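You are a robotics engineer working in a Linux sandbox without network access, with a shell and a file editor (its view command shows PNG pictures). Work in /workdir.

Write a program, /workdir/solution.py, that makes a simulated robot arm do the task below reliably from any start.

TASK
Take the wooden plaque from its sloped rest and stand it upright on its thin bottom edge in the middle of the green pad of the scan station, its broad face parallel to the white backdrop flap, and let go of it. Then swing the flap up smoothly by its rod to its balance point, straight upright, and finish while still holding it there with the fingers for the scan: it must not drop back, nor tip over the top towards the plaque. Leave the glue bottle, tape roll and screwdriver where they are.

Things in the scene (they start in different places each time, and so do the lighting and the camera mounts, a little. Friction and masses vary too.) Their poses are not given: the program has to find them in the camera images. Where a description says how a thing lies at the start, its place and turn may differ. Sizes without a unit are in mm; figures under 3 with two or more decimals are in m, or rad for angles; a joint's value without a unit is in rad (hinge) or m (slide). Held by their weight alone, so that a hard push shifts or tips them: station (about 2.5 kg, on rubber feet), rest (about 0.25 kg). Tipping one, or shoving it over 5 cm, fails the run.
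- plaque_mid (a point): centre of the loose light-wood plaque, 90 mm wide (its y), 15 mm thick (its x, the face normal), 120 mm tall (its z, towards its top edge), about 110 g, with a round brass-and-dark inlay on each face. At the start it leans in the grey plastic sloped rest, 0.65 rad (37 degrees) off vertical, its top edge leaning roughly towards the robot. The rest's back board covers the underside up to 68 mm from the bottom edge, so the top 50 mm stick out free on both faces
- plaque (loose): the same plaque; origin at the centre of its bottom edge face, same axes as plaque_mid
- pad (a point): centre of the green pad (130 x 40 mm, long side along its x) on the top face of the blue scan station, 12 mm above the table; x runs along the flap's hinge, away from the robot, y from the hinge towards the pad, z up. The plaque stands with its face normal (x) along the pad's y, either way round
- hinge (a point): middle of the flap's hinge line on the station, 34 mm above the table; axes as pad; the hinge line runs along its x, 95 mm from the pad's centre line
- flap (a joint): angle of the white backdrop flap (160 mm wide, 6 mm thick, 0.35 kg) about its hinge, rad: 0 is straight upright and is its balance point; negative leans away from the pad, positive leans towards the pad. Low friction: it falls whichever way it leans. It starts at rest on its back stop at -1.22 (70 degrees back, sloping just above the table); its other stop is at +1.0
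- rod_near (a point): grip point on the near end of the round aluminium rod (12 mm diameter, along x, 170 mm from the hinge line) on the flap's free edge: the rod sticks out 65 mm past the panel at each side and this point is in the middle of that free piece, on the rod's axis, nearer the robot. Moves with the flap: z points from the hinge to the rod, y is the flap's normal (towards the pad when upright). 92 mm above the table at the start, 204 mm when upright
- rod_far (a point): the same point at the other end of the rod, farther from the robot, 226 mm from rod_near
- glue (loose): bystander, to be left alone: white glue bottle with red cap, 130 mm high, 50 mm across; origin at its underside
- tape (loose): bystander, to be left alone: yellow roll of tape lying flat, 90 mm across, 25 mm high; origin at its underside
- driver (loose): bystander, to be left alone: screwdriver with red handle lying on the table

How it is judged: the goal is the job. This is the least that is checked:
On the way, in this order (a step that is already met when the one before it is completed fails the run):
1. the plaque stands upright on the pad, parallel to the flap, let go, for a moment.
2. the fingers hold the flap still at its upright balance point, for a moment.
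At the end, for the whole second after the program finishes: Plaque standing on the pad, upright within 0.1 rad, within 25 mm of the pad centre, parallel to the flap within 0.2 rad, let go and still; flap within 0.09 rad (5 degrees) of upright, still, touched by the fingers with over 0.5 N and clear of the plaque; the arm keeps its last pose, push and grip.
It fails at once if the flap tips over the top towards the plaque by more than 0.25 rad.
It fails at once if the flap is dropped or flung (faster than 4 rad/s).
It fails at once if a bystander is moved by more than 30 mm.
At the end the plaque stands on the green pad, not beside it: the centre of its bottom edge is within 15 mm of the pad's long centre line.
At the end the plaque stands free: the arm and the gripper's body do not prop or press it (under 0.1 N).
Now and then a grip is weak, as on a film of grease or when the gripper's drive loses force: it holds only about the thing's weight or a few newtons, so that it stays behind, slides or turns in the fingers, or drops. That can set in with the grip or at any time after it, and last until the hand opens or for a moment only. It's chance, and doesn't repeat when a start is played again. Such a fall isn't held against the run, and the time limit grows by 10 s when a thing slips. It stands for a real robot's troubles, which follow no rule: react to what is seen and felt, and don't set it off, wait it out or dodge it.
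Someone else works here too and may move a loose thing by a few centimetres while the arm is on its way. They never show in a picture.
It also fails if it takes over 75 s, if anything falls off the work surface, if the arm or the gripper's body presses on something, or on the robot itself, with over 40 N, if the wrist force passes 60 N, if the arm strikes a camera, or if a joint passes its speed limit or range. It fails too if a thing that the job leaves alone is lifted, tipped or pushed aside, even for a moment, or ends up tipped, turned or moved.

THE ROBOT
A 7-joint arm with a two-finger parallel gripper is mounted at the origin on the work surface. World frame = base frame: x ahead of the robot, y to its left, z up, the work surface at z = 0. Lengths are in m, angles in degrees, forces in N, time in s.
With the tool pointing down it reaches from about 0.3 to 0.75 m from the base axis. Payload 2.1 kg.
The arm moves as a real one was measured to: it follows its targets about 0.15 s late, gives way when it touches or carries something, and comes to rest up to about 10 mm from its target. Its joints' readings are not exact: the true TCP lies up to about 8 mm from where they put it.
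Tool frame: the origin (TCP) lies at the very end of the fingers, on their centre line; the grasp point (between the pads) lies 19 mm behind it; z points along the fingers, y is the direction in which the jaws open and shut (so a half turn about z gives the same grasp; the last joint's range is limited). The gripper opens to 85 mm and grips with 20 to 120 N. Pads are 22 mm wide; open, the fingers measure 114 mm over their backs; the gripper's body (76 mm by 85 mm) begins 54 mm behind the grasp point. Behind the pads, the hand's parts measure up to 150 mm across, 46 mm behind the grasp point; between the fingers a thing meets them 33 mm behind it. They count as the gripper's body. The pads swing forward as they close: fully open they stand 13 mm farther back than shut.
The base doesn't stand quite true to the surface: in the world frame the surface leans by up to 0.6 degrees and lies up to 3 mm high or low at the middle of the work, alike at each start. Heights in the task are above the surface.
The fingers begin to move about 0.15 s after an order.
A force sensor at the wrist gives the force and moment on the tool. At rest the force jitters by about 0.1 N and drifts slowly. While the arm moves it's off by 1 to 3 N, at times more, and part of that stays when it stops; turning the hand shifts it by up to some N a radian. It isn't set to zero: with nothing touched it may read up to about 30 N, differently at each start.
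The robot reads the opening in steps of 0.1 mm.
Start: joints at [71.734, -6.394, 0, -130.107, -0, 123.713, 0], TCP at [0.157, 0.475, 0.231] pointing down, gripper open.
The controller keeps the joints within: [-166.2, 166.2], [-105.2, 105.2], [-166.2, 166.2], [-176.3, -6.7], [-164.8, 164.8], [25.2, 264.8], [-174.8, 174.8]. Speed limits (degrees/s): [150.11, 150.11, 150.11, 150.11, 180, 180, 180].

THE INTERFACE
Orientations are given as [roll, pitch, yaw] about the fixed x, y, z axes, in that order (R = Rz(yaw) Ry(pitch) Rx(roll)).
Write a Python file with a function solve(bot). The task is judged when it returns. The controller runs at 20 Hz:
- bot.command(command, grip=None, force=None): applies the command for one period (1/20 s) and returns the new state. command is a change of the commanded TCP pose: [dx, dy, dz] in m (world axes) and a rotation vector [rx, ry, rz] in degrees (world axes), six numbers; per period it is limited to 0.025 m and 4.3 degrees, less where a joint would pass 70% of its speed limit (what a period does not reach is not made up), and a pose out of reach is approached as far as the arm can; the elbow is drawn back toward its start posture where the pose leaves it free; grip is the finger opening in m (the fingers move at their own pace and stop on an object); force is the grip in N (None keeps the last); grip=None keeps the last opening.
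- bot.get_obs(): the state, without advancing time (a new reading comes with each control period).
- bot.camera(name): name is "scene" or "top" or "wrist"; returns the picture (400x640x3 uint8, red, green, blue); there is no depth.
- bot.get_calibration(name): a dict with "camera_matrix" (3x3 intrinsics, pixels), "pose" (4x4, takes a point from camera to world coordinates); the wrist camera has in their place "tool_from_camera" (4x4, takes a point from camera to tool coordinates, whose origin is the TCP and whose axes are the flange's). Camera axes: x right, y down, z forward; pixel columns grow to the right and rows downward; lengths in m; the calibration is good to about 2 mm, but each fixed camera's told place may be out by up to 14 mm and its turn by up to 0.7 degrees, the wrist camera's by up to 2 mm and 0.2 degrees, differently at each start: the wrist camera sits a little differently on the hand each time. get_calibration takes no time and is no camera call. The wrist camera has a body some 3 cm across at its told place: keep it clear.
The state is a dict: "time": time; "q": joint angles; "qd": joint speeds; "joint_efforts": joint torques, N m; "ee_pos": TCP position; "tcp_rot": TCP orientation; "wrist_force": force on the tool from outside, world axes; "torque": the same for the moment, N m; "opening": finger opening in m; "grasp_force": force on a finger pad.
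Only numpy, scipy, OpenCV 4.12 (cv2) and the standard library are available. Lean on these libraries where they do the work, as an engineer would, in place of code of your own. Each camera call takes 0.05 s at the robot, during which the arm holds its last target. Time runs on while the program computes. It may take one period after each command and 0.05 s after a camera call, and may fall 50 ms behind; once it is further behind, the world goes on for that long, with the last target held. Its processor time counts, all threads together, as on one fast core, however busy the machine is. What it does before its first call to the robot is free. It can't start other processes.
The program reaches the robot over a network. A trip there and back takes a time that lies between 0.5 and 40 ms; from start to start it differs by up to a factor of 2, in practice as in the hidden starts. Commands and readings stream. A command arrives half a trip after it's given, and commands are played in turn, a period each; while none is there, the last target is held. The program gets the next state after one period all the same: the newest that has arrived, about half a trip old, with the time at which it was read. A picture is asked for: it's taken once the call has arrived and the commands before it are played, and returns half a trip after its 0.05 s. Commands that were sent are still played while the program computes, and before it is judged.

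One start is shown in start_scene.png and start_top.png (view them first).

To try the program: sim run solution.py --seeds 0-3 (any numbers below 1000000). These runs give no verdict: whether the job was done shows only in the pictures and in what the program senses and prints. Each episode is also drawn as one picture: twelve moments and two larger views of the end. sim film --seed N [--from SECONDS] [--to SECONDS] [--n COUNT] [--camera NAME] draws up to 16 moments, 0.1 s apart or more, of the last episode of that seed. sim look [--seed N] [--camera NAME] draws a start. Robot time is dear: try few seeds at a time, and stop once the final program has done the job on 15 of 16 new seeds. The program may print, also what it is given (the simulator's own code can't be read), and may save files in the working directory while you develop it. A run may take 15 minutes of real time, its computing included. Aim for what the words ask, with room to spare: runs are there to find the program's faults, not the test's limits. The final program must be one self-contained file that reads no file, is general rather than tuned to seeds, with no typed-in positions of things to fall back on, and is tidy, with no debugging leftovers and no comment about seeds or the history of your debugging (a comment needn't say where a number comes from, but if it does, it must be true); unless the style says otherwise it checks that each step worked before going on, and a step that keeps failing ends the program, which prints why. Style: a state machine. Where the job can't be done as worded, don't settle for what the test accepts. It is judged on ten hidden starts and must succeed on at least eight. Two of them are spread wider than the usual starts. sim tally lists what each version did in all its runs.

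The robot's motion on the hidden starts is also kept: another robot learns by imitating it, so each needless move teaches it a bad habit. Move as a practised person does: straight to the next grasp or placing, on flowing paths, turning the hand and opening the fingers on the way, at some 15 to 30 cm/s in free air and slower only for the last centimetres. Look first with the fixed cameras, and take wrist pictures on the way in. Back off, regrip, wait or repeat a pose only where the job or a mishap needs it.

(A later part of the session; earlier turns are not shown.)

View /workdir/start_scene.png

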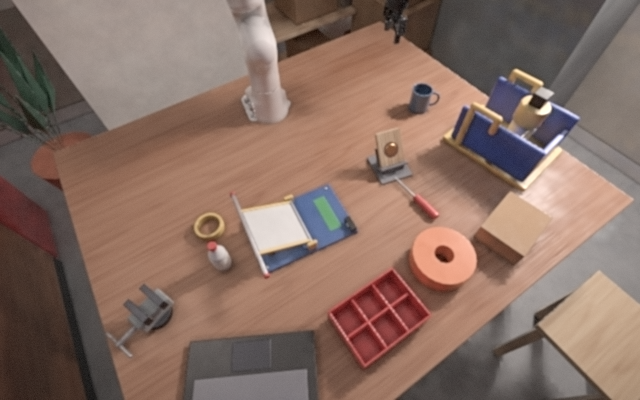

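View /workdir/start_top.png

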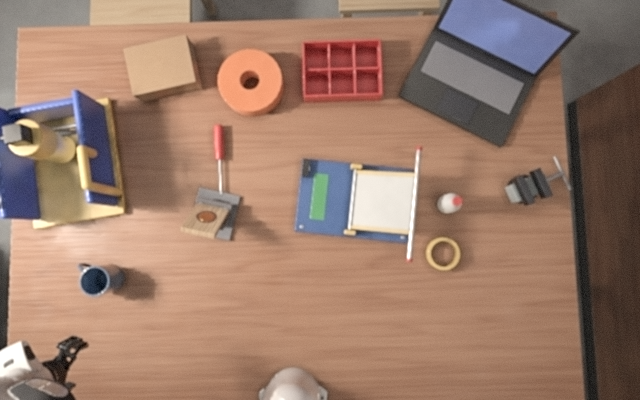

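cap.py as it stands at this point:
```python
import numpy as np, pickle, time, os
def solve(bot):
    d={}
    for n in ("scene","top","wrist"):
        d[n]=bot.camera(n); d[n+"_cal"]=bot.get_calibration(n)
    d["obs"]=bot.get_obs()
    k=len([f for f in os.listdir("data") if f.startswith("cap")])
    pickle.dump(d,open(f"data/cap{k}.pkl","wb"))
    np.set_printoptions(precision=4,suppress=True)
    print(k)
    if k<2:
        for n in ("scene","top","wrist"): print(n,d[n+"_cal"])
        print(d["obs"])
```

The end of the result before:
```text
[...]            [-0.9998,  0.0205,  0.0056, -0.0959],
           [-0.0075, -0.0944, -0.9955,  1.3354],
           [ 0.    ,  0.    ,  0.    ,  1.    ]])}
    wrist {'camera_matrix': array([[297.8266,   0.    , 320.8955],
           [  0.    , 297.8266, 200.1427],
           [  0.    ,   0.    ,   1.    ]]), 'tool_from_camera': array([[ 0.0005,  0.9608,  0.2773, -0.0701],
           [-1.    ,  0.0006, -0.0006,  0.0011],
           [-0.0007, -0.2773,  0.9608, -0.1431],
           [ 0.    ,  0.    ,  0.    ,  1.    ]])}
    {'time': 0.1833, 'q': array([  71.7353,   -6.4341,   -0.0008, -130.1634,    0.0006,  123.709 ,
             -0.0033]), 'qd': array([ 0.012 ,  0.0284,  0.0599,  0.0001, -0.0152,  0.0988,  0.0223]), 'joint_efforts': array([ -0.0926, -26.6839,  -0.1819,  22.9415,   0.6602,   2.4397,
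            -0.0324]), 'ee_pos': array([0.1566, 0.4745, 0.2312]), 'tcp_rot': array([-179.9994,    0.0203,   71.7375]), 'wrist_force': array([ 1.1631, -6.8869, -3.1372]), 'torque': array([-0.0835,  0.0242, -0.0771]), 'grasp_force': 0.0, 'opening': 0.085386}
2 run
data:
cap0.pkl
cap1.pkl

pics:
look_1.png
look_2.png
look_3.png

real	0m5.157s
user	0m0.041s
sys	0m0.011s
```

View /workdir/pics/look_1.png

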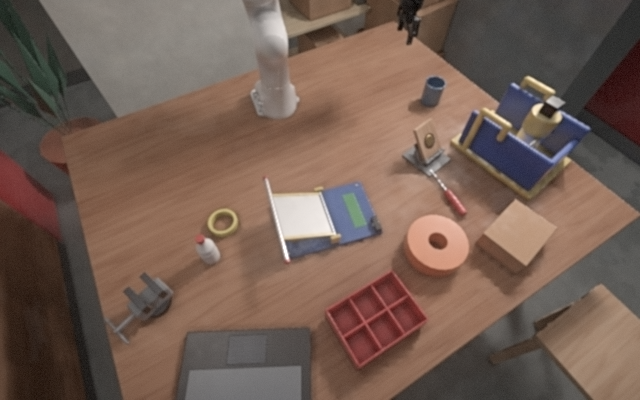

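```bash
cd /workdir; rm data/*; cat > cap.py <<'E'
import numpy as np, pickle
def solve(bot):
    d={}
    for n in ("scene","top","wrist"):
        d[n]=bot.camera(n); d[n+"_cal"]=bot.get_calibration(n)
    d["obs"]=bot.get_obs()
    k="%06d"%(int(abs(d["top_cal"]["pose"][0,3])*1e8)%1000000)
    pickle.dump(d,open(f"data/k{k}.pkl","wb"))
    print("KEY",k)
E
cat > ren.py <<'E'
import sys,re,os
s=None
for l in sys.stdin:
    m=re.match(r"seed (\d+)",l)
    if m: s=m.group(1)
    m=re.search(r"KEY (\d+)",l)
    if m: os.rename(f"data/k{m.group(1)}.pkl",f"data/{sys.argv[1]}{s}.pkl")
    else: print(l,end="")
E
sim run cap.py --seeds 0-19 | python3 ren.py cap | tail -3
cat > mont.py <<'E'
import pickle,numpy as np,cv2
T=[pickle.load(open(f"data/cap{i}.pkl","rb")) for i in range(20)]
ims=[t["top"][60:340,100:540] for t in T]
cv2.imwrite("pics/m.png",np.vstack([np.hstack(ims[i*4:i*4+4]) for i in range(5)])[...,::-1])
t=T[0]
a=cv2.resize(t["top"][120:280,140:460],None,fx=4,fy=4,interpolation=cv2.INTER_CUBIC)
b=cv2.resize(t["scene"][110:270,200:520],None,fx=4,fy=4,interpolation=cv2.INTER_CUBIC)
cv2.imwrite("pics/z.png",np.vstack([a,b])[...,::-1])
cv2.imwrite("pics/w.png",t["wrist"][...,::-1])
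E
python3 mont.py
```

View /workdir/pics/m.png

View /workdir/pics/z.png

View /workdir/pics/w.png

```text
  peaks (forces smoothed over 0.04 s; joint_speed as a share of its limit): {'wrist_N': 0.03, 'joint_speed': 0.0}
  printed:
20 run
```

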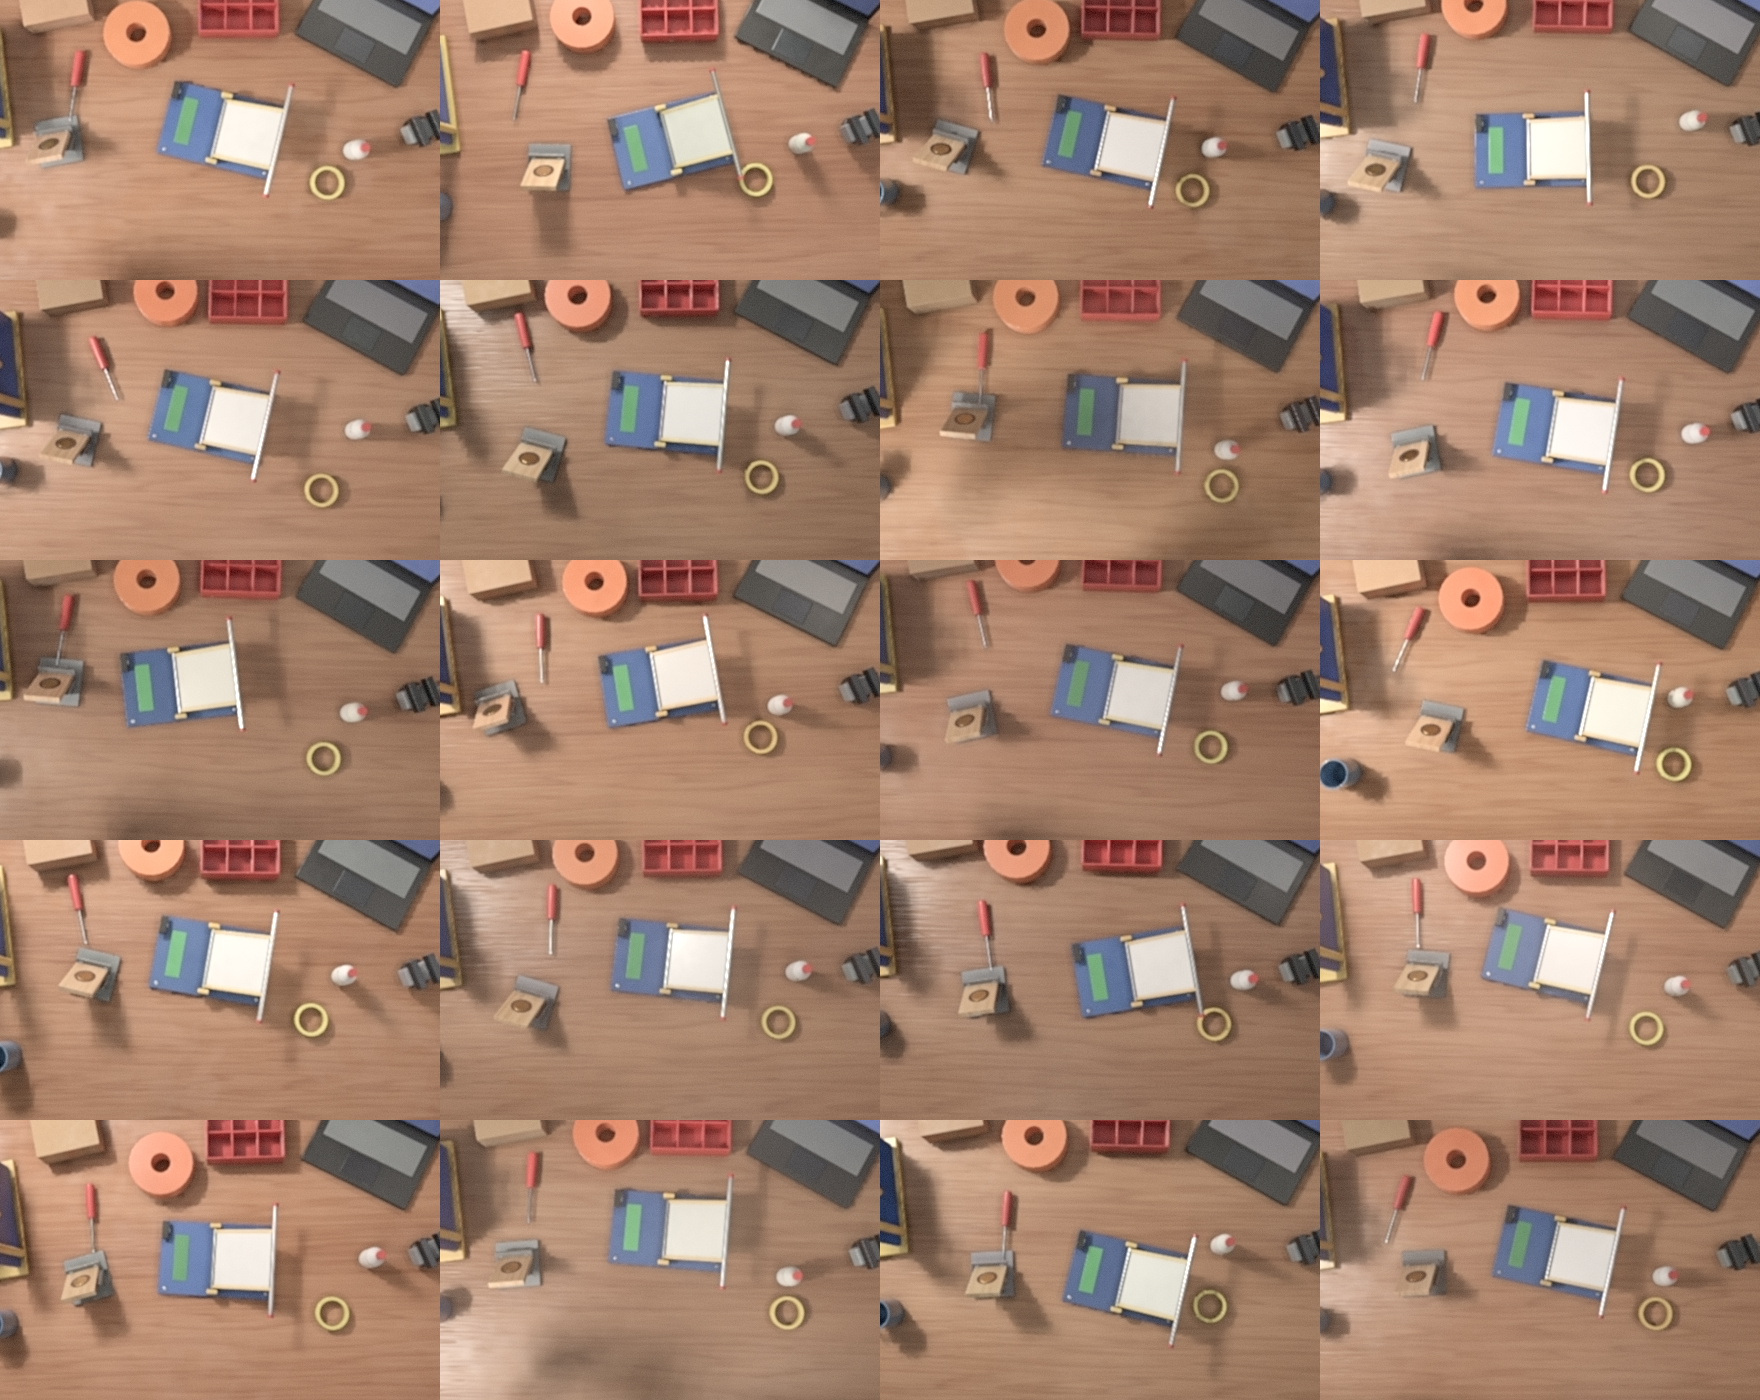

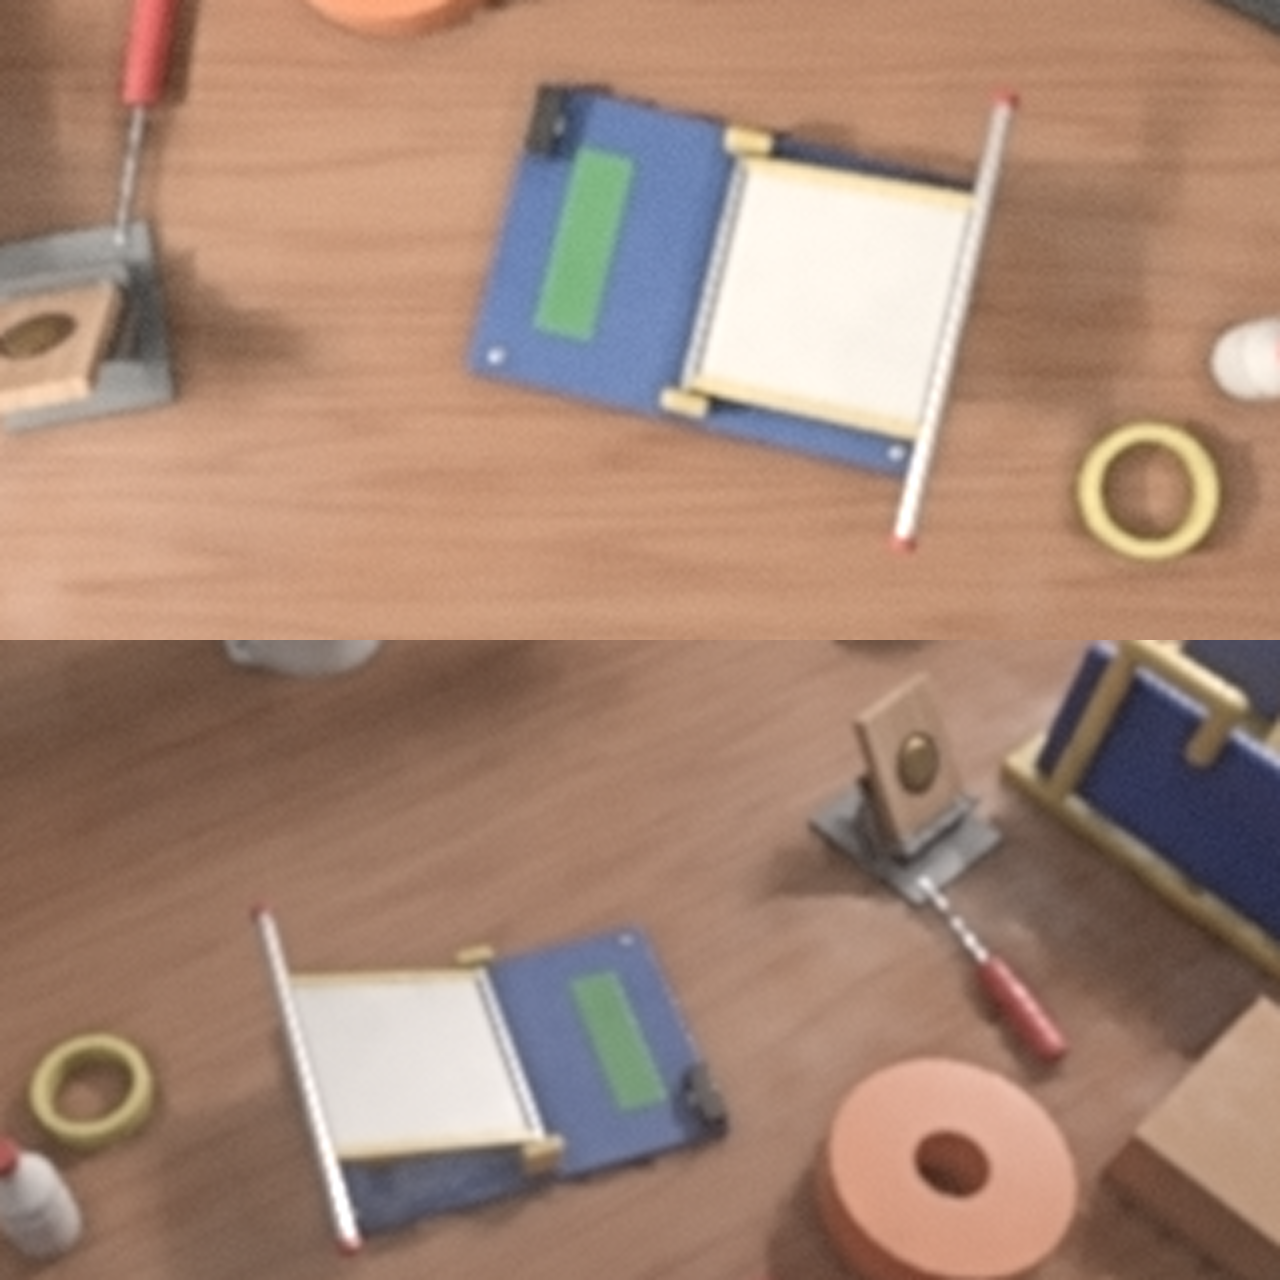

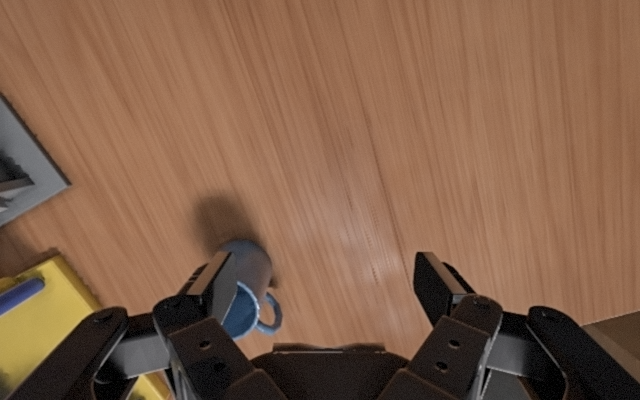

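```bash
cd /workdir; cat > t1.py <<'E'
import pickle,numpy as np
np.set_printoptions(precision=4,suppress=True)
d=pickle.load(open("data/cap0.pkl","rb"))
def ray(n,u,v):
    c=d[n+"_cal"];r=c["pose"][:3,:3]@np.linalg.inv(c["camera_matrix"])@[u,v,1];return c["pose"][:3,3],r/np.linalg.norm(r)
def tri(a,b):
    A=0;B=0
    for o,r in (ray("top",140+a[0]/4-.4,120+a[1]/4-.4),ray("scene",200+b[0]/4-.4,110+(b[1]-640)/4-.4)):
        M=np.eye(3)-np.outer(r,r);A=A+M;B=B+M@o
    return np.linalg.solve(A,B)
print("inlay",tri((37,335),(917,762)))
print("top corner r",tri((88,378),(860,720)))
print("pad",tri((585,245),(618,1040)))
print("rodn",tri((903,543),(261,911)),"rodf",tri((1005,98),(349,1245)))
print("rest",tri((172,398),(810,822)),tri((148,223),(917,902)))
E
python3 t1.py
```

```text
inlay [0.52   0.3279 0.1237]
top corner r [0.4891 0.2776 0.1727]
pad [ 0.5831 -0.0158  0.0441]
rodn [ 0.381  -0.2229  0.128 ] rodf [ 0.6649 -0.2947  0.1253]
rest [0.4812 0.2631 0.0467] [0.6014 0.2817 0.0492]
```

```bash
cd /workdir; cat > ex1.py <<'E'
import numpy as np, pickle
from scipy.spatial.transform import Rotation as Ro
def solve(bot):
    o=bot.get_obs()
    S=dict(p=o["ee_pos"].copy(),R=Ro.from_euler("xyz",o["tcp_rot"],degrees=True))
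    log=[];pics=[]
    def step(p,R,**k):
        o=bot.command(np.r_[p-S["p"],(R*S["R"].inv()).as_rotvec(degrees=True)],**k)
        S["p"]=p;S["R"]=R;log.append((p,R.as_matrix(),o));return o
    def pic():
        a=bot.get_obs();im=bot.camera("wrist");pics.append((im,a,bot.get_obs()))
    def move(p,R,T,hold=12,at=(),**k):
        p0=S["p"];R0=S["R"];rv=(R*R0.inv()).as_rotvec();n=int(T*20)
        for i in range(1,n+1):
            s=i/n;s=s**3*(10-15*s+6*s*s)
            step(p0+(p-p0)*s,Ro.from_rotvec(rv*s)*R0,**k)
            if i in at: pic()
        for i in range(hold): o=step(p,R)
        pic()
        print(np.round((o["ee_pos"]-p)*1000,1),np.round((Ro.from_euler("xyz",o["tcp_rot"],degrees=True)*R.inv()).as_rotvec(degrees=True),2),np.round(o["q"]),np.round(o["wrist_force"],1))
    yaw=np.radians(10)
    Rp=Ro.from_euler("z",yaw)*Ro.from_euler("y",-0.65)
    Rg=Rp*Ro.from_euler("xyz",[180,0,90],degrees=True)
    top=np.array([0.485,0.32,0.135]);z=Rp.apply([0,0,1])
    move(top+0.10*z,Rg,2,at=(20,26,32),grip=0.06)
    move(top+0.04*z,Rg,0.8)
    Rd=Ro.from_euler("xyz",[180,0,-14],degrees=True)
    move(np.array([0.575,-0.01,0.19]),Rd,2.4,at=(24,32))
    move(np.array([0.575,-0.01,0.10]),Rd,0.8)
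    move(np.array([0.41,-0.22,0.17]),Rd,1.6)
    pickle.dump((log,pics,bot.get_calibration("wrist")),open("data/ex1.pkl","wb"))
E
sim run ex1.py --seeds 0; cat > t2.py <<'E'
import pickle,numpy as np,cv2
np.set_printoptions(precision=1,suppress=True,linewidth=200)
log,pics,cal=pickle.load(open("data/ex1.pkl","rb"))
ims=[p[0] for p in pics]
cv2.imwrite("pics/m.png",np.vstack([np.hstack(ims[i*2:i*2+2]) for i in range(5)])[...,::-1])
for p in pics: print(p[1]["time"],p[2]["time"])
for p,R,o in log[:90:2]: print("%.3f"%o["time"],p*1000,(o["ee_pos"]-p)*1000,o["wrist_force"],o["opening"])
E
python3 t2.py
```

View /workdir/pics/m.png

```text
seed 0: ran (12.57 s)
  peaks (forces smoothed over 0.04 s; joint_speed as a share of its limit): {'wrist_N': 2.86, 'joint_speed': 0.39}
  printed:
    [-0.5 -3.9  0.8] [-1.12  0.17 -0.43] [  40.  -14.   -4. -151.  -63.  160.   -8.] [  2.9   7.4 -12.7]
    [-1.3 -4.5 -2.2] [-1.2   0.27 -0.6 ] [  34.   -1.   -1. -144.  -78.  165.    6.] [  2.9   7.2 -12.4]
    [-0.2 -1.7 -0.6] [-1.16 -1.47  2.76] [  10.    8.  -11. -120.    1.  129.   10.] [  5.5   5.1 -12.2]
    [-3.4 -1.9 -3.2] [-1.21  0.72  2.51] [   6.   17.   -7. -122.    1.  138.   10.] [  5.4   5.  -12.2]
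    [ 6.5  0.1 -3.5] [-0.35 -0.97  0.79] [ -16.   -7.  -12. -141.   -2.  136.  -13.] [  5.4   5.  -12.3]
seed 0 drawn, picture: /workdir/pics/film_23_0.png
1 run
0.9917 1.0583
1.3583 1.425
1.725 1.7917
2.7917 2.8583
4.2583 4.325
5.525 5.5917
5.9917 6.0583
7.4583 7.525
8.925 8.9917
11.1917 11.2583
0.042 [156.6 474.4 231.2] [-0.1  0.1 -0. ] [  3.9   7.2 -12.3] 0.085386
0.142 [157.6 473.8 231.2] [-1.   0.6  0.1] [  3.8   7.4 -12.2] 0.085386
0.242 [160.9 471.8 231. ] [-4.3  2.7  0.2] [  3.8   7.3 -12.3] 0.075411
0.342 [167.5 467.8 230.6] [-10.6   6.5   0.5] [  3.4   7.7 -12.1] 0.061579
0.442 [177.8 461.4 229.9] [-18.1  11.    0.3] [  3.2   7.5 -11.8] 0.059983
0.542 [192.  452.7 229.1] [-24.4  15.1  -0.7] [  2.9   7.9 -13.1] 0.059983
0.642 [209.7 441.8 228. ] [-29.7  18.5  -1.7] [  3.    8.8 -12.2] 0.059983
0.742 [230.6 429.1 226.7] [-33.8  21.9  -2. ] [  1.9   7.3 -12.4] 0.059983
0.842 [253.8 414.8 225.2] [-37.1  24.4  -1.9] [  3.1   7.3 -12.1] 0.059983
0.942 [278.4 399.7 223.7] [-39.   25.5  -1.7] [  2.8   6.9 -13. ] 0.059983
1.108 [303.6 384.3 222.1] [-22.9  14.7  -3. ] [  4.7   7.1 -12.5] 0.059983
1.208 [328.2 369.1 220.6] [-32.2  18.6  -3.1] [  3.9   8.1 -12.6] 0.059983
1.308 [351.4 354.9 219.2] [-38.3  23.1  -2. ] [  0.7   8.7 -12.5] 0.059983
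1.475 [372.3 342.1 217.9] [-18.4  10.4  -3.8] [  4.6   6.7 -12.1] 0.059983
1.575 [390.  331.2 216.8] [-21.6  10.7  -5.1] [  3.1   7.1 -12.7] 0.059983
1.675 [404.2 322.5 215.9] [-23.5  13.   -4.1] [  2.2   7.6 -12.4] 0.059983
1.842 [414.5 316.2 215.3] [-9.2  2.1 -2.2] [  4.    6.5 -12.7] 0.059983
1.942 [421.1 312.1 214.9] [-8.4 -0.1 -1.8] [  3.8   6.9 -12.8] 0.059983
2.042 [424.4 310.1 214.7] [-7.1 -0.8 -0.6] [  3.1   7.6 -12.6] 0.059983
2.142 [425.4 309.5 214.6] [-3.7 -3.3  0.4] [  2.5   7.5 -12.4] 0.059983
2.242 [425.4 309.5 214.6] [-1.  -5.2  0.5] [  3.    6.8 -12.4] 0.059983
2.342 [425.4 309.5 214.6] [-0.4 -5.   0.4] [  2.9   7.4 -12.6] 0.059983
2.442 [425.4 309.5 214.6] [-1.  -4.1  0.2] [  2.7   7.6 -12.7] 0.059983
2.542 [425.4 309.5 214.6] [-1.2 -3.7  0.4] [  2.5   7.3 -12.6] 0.059983
2.642 [425.4 309.5 214.6] [-0.9 -3.8  0.6] [  2.8   7.3 -12.6] 0.059983
2.742 [425.4 309.5 214.6] [-0.6 -3.9  0.8] [  2.9   7.4 -12.7] 0.059983
2.908 [425.5 309.5 214.5] [-0.4 -3.9  1. ] [  2.9   7.2 -12.5] 0.059983
3.008 [427.1 309.8 212.3] [-2.  -4.2  3.2] [  2.7   7.2 -12.4] 0.059983
3.108 [431.8 310.6 206. ] [-6.5 -5.2  9. ] [  3.    7.7 -12.2] 0.059983
3.208 [439.1 311.9 196.3] [-13.2  -7.4  15.8] [  2.4   7.2 -11.8] 0.059983
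3.308 [447.4 313.4 185.2] [-18.9 -10.7  20.5] [  2.7   6.7 -12.1] 0.059983
3.408 [454.7 314.7 175.4] [-20.1 -13.1  21.2] [  1.9   6.8 -11.8] 0.059983
3.508 [459.4 315.5 169.2] [-16.7 -13.5  16.6] [  3.2   7.4 -13. ] 0.059983
3.608 [461.1 315.8 166.9] [-10.7 -11.8   7.9] [  3.    7.5 -13.9] 0.059983
3.708 [461.2 315.8 166.8] [-5.3 -9.2  0. ] [  3.2   6.9 -13.1] 0.059983
3.808 [461.2 315.8 166.8] [-2.4 -6.6 -3.2] [  3.3   7.3 -13.2] 0.059983
3.908 [461.2 315.8 166.8] [-1.6 -5.  -2.8] [  2.9   7.3 -12.3] 0.059983
4.008 [461.2 315.8 166.8] [-1.4 -4.4 -2.2] [  2.7   7.5 -12.4] 0.059983
4.108 [461.2 315.8 166.8] [-1.4 -4.4 -2.2] [  2.7   7.3 -12.4] 0.059983
4.208 [461.2 315.8 166.8] [-1.3 -4.4 -2.2] [  2.8   7.3 -12.5] 0.059983
4.375 [461.2 315.8 166.8] [-1.3 -4.5 -2.2] [  2.8   7.4 -12.5] 0.059983
4.475 [461.4 315.1 166.9] [-1.5 -3.8 -2.3] [  2.8   7.4 -12.5] 0.059983
4.575 [462.3 312.7 167.1] [-2.3 -1.5 -2.4] [  2.7   7.4 -12.6] 0.059983
4.675 [464.  307.8 167.4] [-3.4  2.5 -2.8] [  2.6   7.2 -12.6] 0.059983
4.775 [466.7 299.9 168. ] [-4.5  8.  -3.3] [  2.2   7.2 -12.5] 0.059983
```

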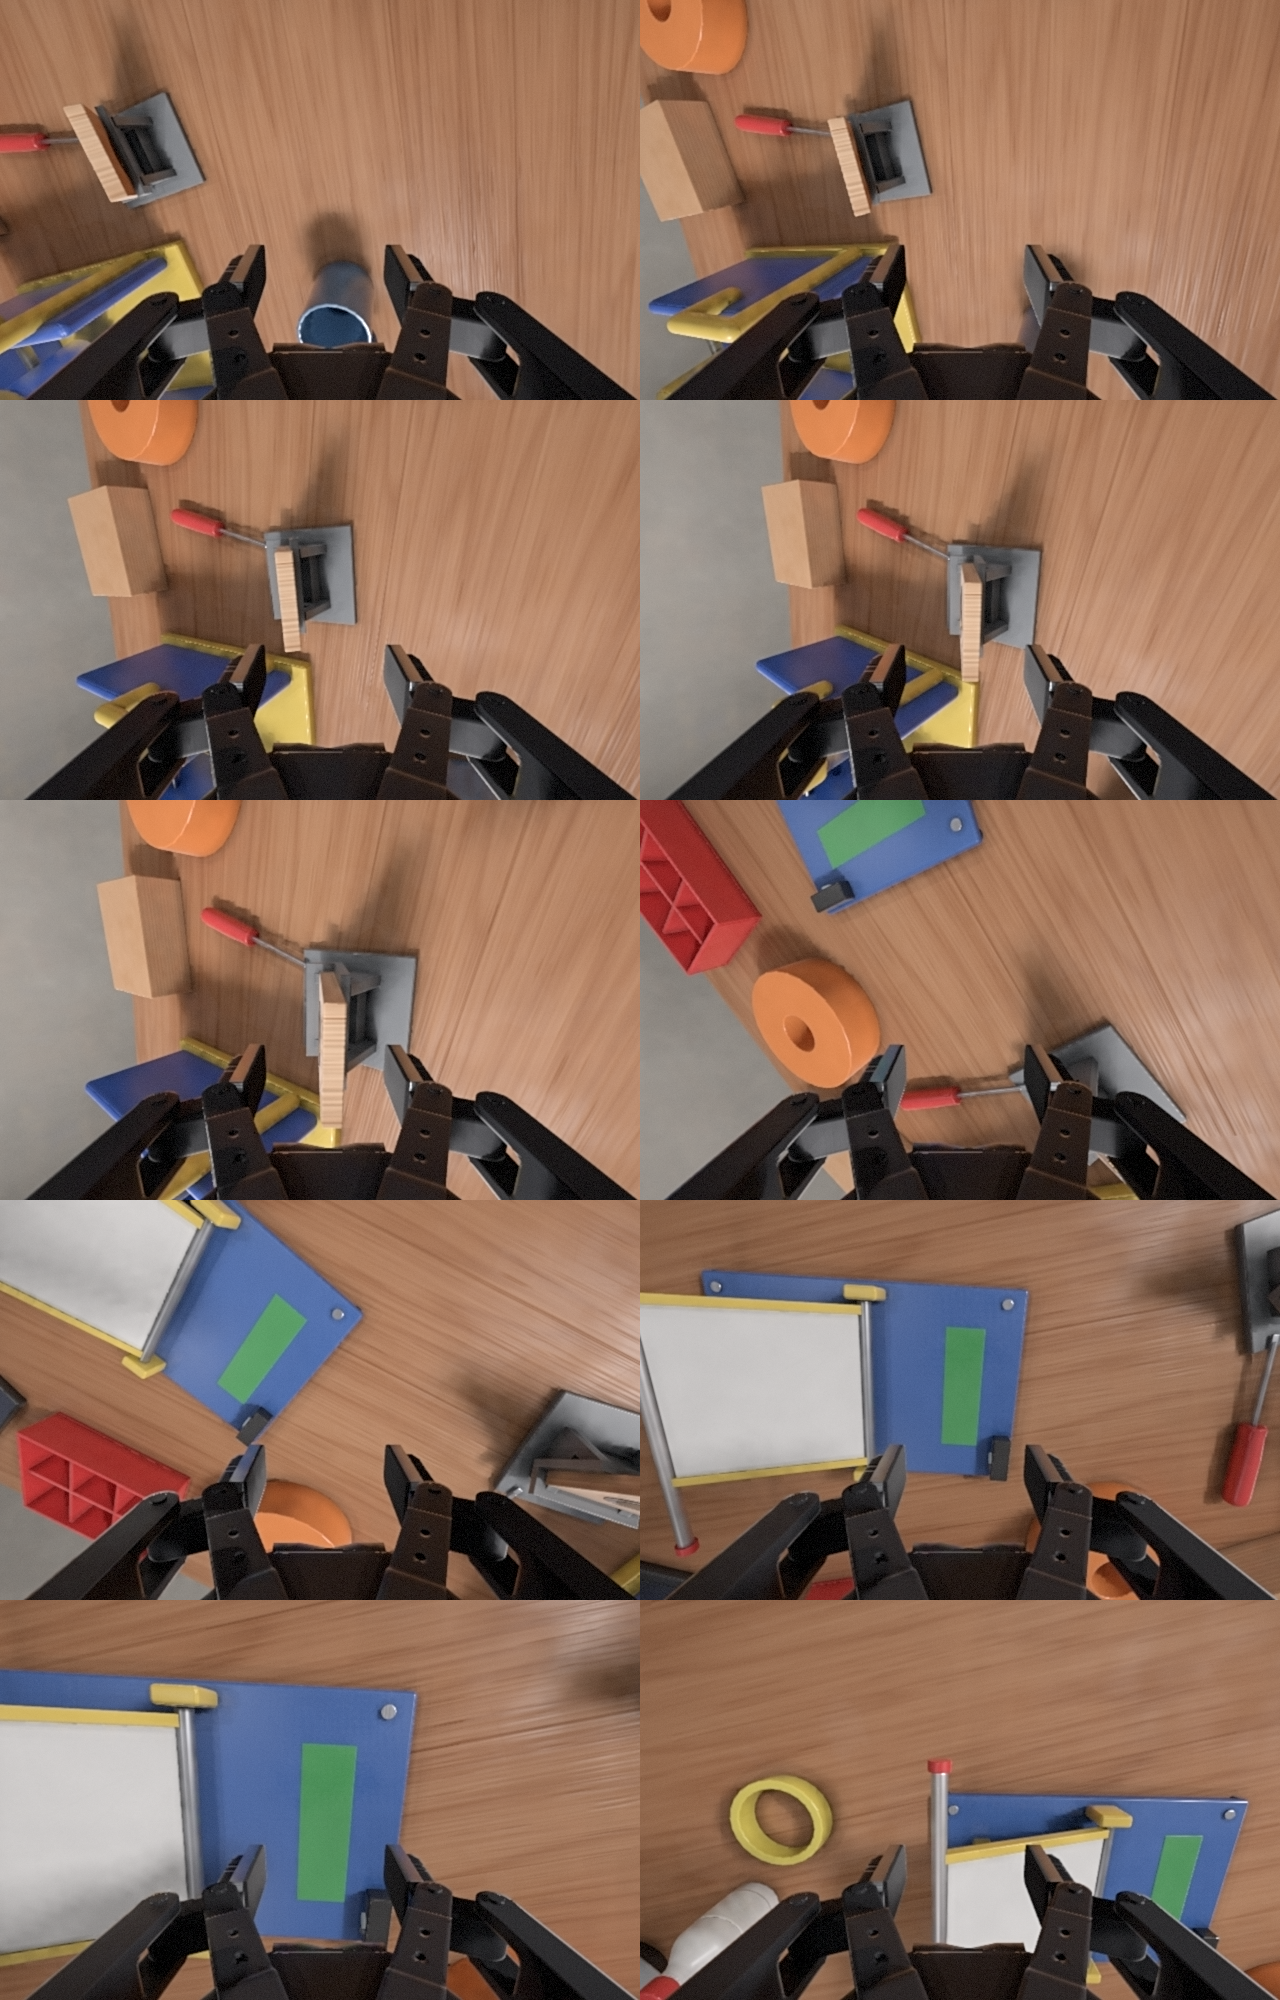

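```bash
cd /workdir; cat > t3.py <<'E'
import pickle,numpy as np,cv2
log,pics,cal=pickle.load(open("data/ex1.pkl","rb"))
def crop(i,x,y,w=200,h=200,f=4): return cv2.resize(pics[i][0][y:y+h,x:x+w],None,fx=f,fy=f,interpolation=cv2.INTER_CUBIC)
cv2.imwrite("pics/z.png",np.vstack([np.hstack([crop(0,40,50),crop(3,250,110)]),np.hstack([crop(4,260,140),crop(6,440,170)])])[...,::-1])
E
python3 t3.py
```

View /workdir/pics/z.png

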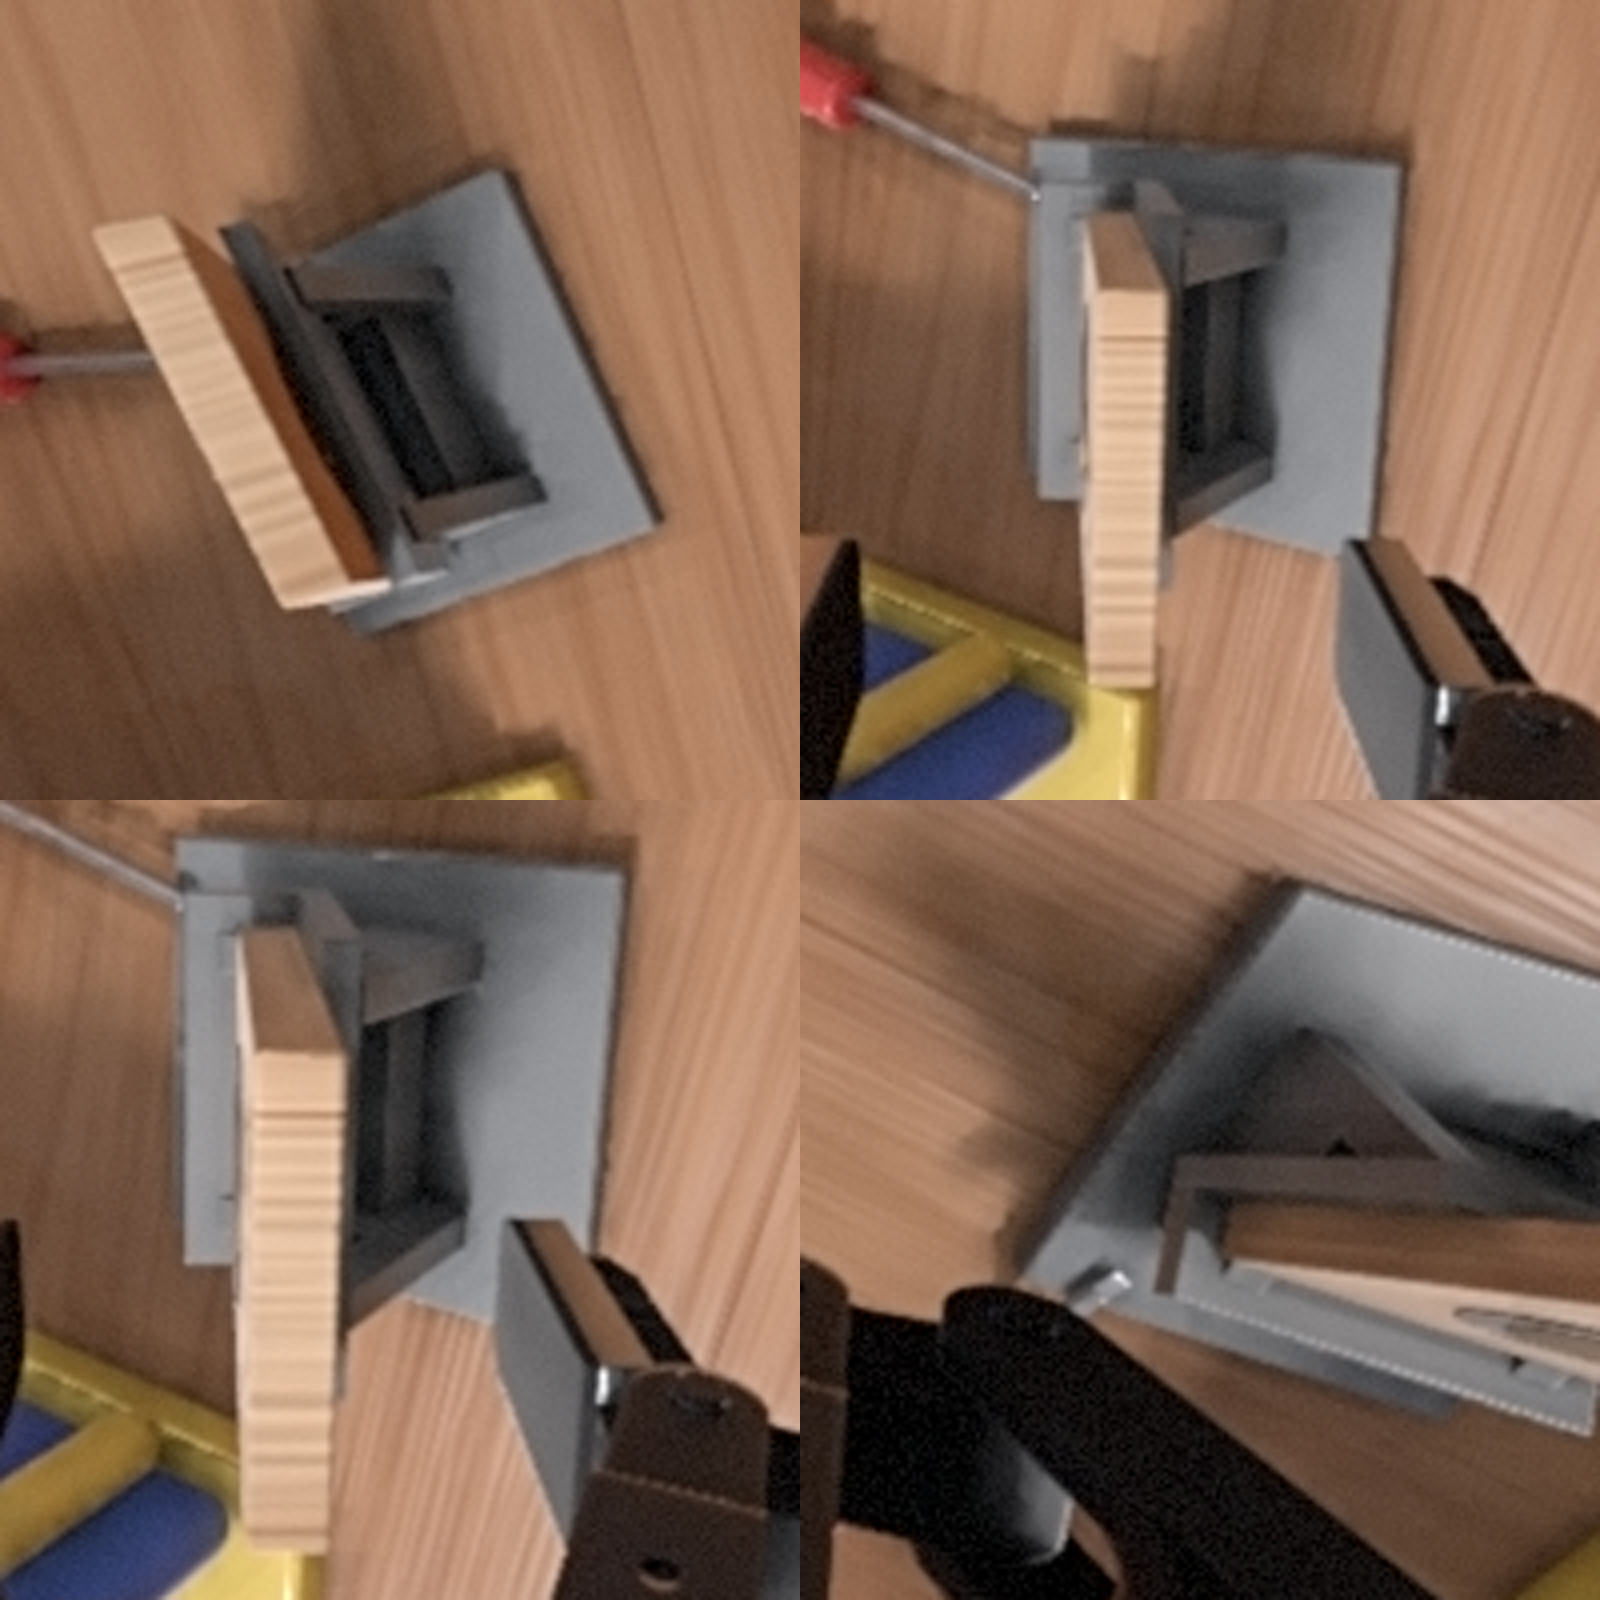

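```bash
cd /workdir; cat > t4.py <<'E'
import pickle,numpy as np,cv2
from scipy.spatial.transform import Rotation as Ro
from scipy.optimize import least_squares
np.set_printoptions(precision=4,suppress=True,linewidth=200)
log,pics,cal=pickle.load(open("data/ex1.pkl","rb"))
K=cal["camera_matrix"]
def cam(i,a=1):
    T=np.eye(4);o0,o=pics[i][1:];T[:3,3]=o["ee_pos"]*a+o0["ee_pos"]*(1-a);T[:3,:3]=Ro.from_euler("xyz",o["tcp_rot"],degrees=True).as_matrix()
    R0=Ro.from_euler("xyz",o0["tcp_rot"],degrees=True);R1=Ro.from_matrix(T[:3,:3])
    T[:3,:3]=(Ro.from_rotvec((R1*R0.inv()).as_rotvec()*a)*R0).as_matrix()
    return T@cal["tool_from_camera"]
def pr(T,P):
    c=(P-T[:3,3])@T[:3,:3];return (c@K.T)[:,:2]/c[:,2:]
def px(p,o,q): return (np.array(p,float)-q+.5)/4-.5+o
h,w,t=.12,.045,.0075
D={3:(px([(1098,290),(1168,291),(1090,686),(1154,687),(1082,213),(1133,212)],(250,110),(800,0)),[(t,-w,h),(-t,-w,h),(t,w,h),(-t,w,h),(t,-w,0),(-t,-w,0)]),
4:(px([(255,1050),(346,1053),(244,1548),(327,1550),(237,929),(296,926)],(260,140),(0,800)),[(t,-w,h),(-t,-w,h),(t,w,h),(-t,w,h),(t,-w,0),(-t,-w,0)]),
0:(px([(94,228),(163,214),(283,610),(352,582)],(40,50),(0,0)),[(t,-w,h),(-t,-w,h),(t,w,h),(-t,w,h)])}
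def pose(x): return (Ro.from_euler("z",x[3])*Ro.from_euler("y",-.65)),x[:3]
for i,a in ((3,1),(4,1),(0,1),(0,.25),(0,0)):
    uv,P=D[i];P=np.array(P)
    r=least_squares(lambda x:(pr(cam(i,a),pose(x)[0].apply(P)+x[:3])-uv).ravel(),[.55,.33,.03,.2]);print(i,a,r.x,np.abs(r.fun).max())
    if i==4: X=r.x
def bp(T,uv,z):
    r=np.c_[uv,np.ones(len(uv))]@np.linalg.inv(K).T@T[:3,:3].T;return T[:3,3]+r*((z-T[2,3])/r[:,2:])
Rz=Ro.from_euler("z",X[3])
for z in(0.004,0.008,0.012):
  print(z)
  print(Rz.inv().apply(bp(cam(4),px([(177,840),(622,872)],(260,140),(0,800)),z)-X[:3]))
  print(Rz.inv().apply(bp(cam(3),px([(1032,138),(1398,165),(1368,560)],(250,110),(800,0)),z)-X[:3]))
  print(Rz.inv().apply(bp(cam(0),px([(497,168),(655,520),(355,630)],(40,50),(0,0)),z)-X[:3]))
# station
def st(i,pts,off): return np.array(pts,float)-off
pad=np.array([(-.065,-.02,0),(-.065,.02,0),(.065,.02,0),(.065,-.02,0)])
for i,uv,ex in ((7,st(7,[(946,1327),(985.5,1329),(977.5,1444.5),(941.5,1443.5)],(640,1200)),st(7,[(1027,1292),(703,1273),(1008,1304),(716,1286)],(640,1200))),(8,st(8,[(302.5,1744),(356.5,1746),(344,1901.5),(297.5,1900)],(0,1600)),st(8,[(416,1694),(389,1712)],(0,1600)))):
    r=least_squares(lambda x:(pr(cam(i),Ro.from_euler("z",x[3]).apply(pad)+x[:3])-uv).ravel(),[.55,0,.01,-.2]);print(i,r.x,np.abs(r.fun).max())
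    print(Ro.from_euler("z",-r.x[3]).apply(bp(cam(i),ex,r.x[2])-r.x[:3]))
    if i==7:Y=r.x
Ri=Ro.from_euler("z",-Y[3])
print("caps",Ri.apply(bp(cam(7),st(7,[(686,1551)],(640,1200)),Y[2]+.08)-Y[:3]),Ri.apply(bp(cam(9),st(7,[(940,1766)],(640,1600)),Y[2]+.08)-Y[:3]))
cv2.imwrite("pics/z.png",np.vstack([cv2.resize(pics[i][0][y:y+330,x:x+480],None,fx=3,fy=3,interpolation=cv2.INTER_CUBIC) for i,x,y in((7,0,50),(9,160,70))])[...,::-1])
E
python3 t4.py
```

View /workdir/pics/z.png

```text
3 1 [0.5415 0.3531 0.0398 0.1741] 1.437024867331786
4 1 [0.5416 0.3529 0.0379 0.1699] 1.8179289524197202
0 1 [0.5624 0.3467 0.0452 0.1842] 0.9665301322514779
0 0.25 [0.5468 0.3485 0.0392 0.1565] 1.0550360339513816
0 0 [0.5415 0.3492 0.0372 0.1476] 1.082939212180733
0.004
[[ 0.0594 -0.0604 -0.0339]
 [-0.0763 -0.0614 -0.0339]]
[[ 0.0607 -0.0612 -0.0339]
 [-0.0742 -0.0609 -0.0339]
 [-0.0743  0.0613 -0.0339]]
[[-0.043  -0.0796 -0.0339]
 [-0.0458  0.044  -0.0339]
 [ 0.1002  0.0458 -0.0339]]
0.008
[[ 0.0561 -0.0609 -0.0299]
 [-0.0777 -0.0618 -0.0299]]
[[ 0.0574 -0.0616 -0.0299]
 [-0.0758 -0.0613 -0.0299]
 [-0.0759  0.0594 -0.0299]]
[[-0.046  -0.0782 -0.0299]
 [-0.0488  0.044  -0.0299]
 [ 0.0955  0.0457 -0.0299]]
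0.012
[[ 0.0527 -0.0614 -0.0259]
 [-0.079  -0.0623 -0.0259]]
[[ 0.0541 -0.062  -0.0259]
 [-0.0774 -0.0617 -0.0259]
 [-0.0775  0.0575 -0.0259]]
[[-0.0491 -0.0769 -0.0259]
 [-0.0518  0.0439 -0.0259]
 [ 0.0908  0.0457 -0.0259]]
7 [ 0.5874 -0.0157  0.0206 -0.2463] 0.6399638370183993
[[-0.1021  0.0579  0.    ]
 [-0.1041 -0.2575  0.    ]
 [-0.0901  0.0405  0.    ]
 [-0.0928 -0.2472  0.    ]]
8 [ 0.5871 -0.0146  0.0209 -0.2487] 0.6867246571354144
[[-0.1028  0.0579  0.    ]
 [-0.0901  0.0406  0.    ]]
caps [[ 0.1562 -0.2633  0.08  ]] [[-0.1496 -0.2563  0.08  ]]
```

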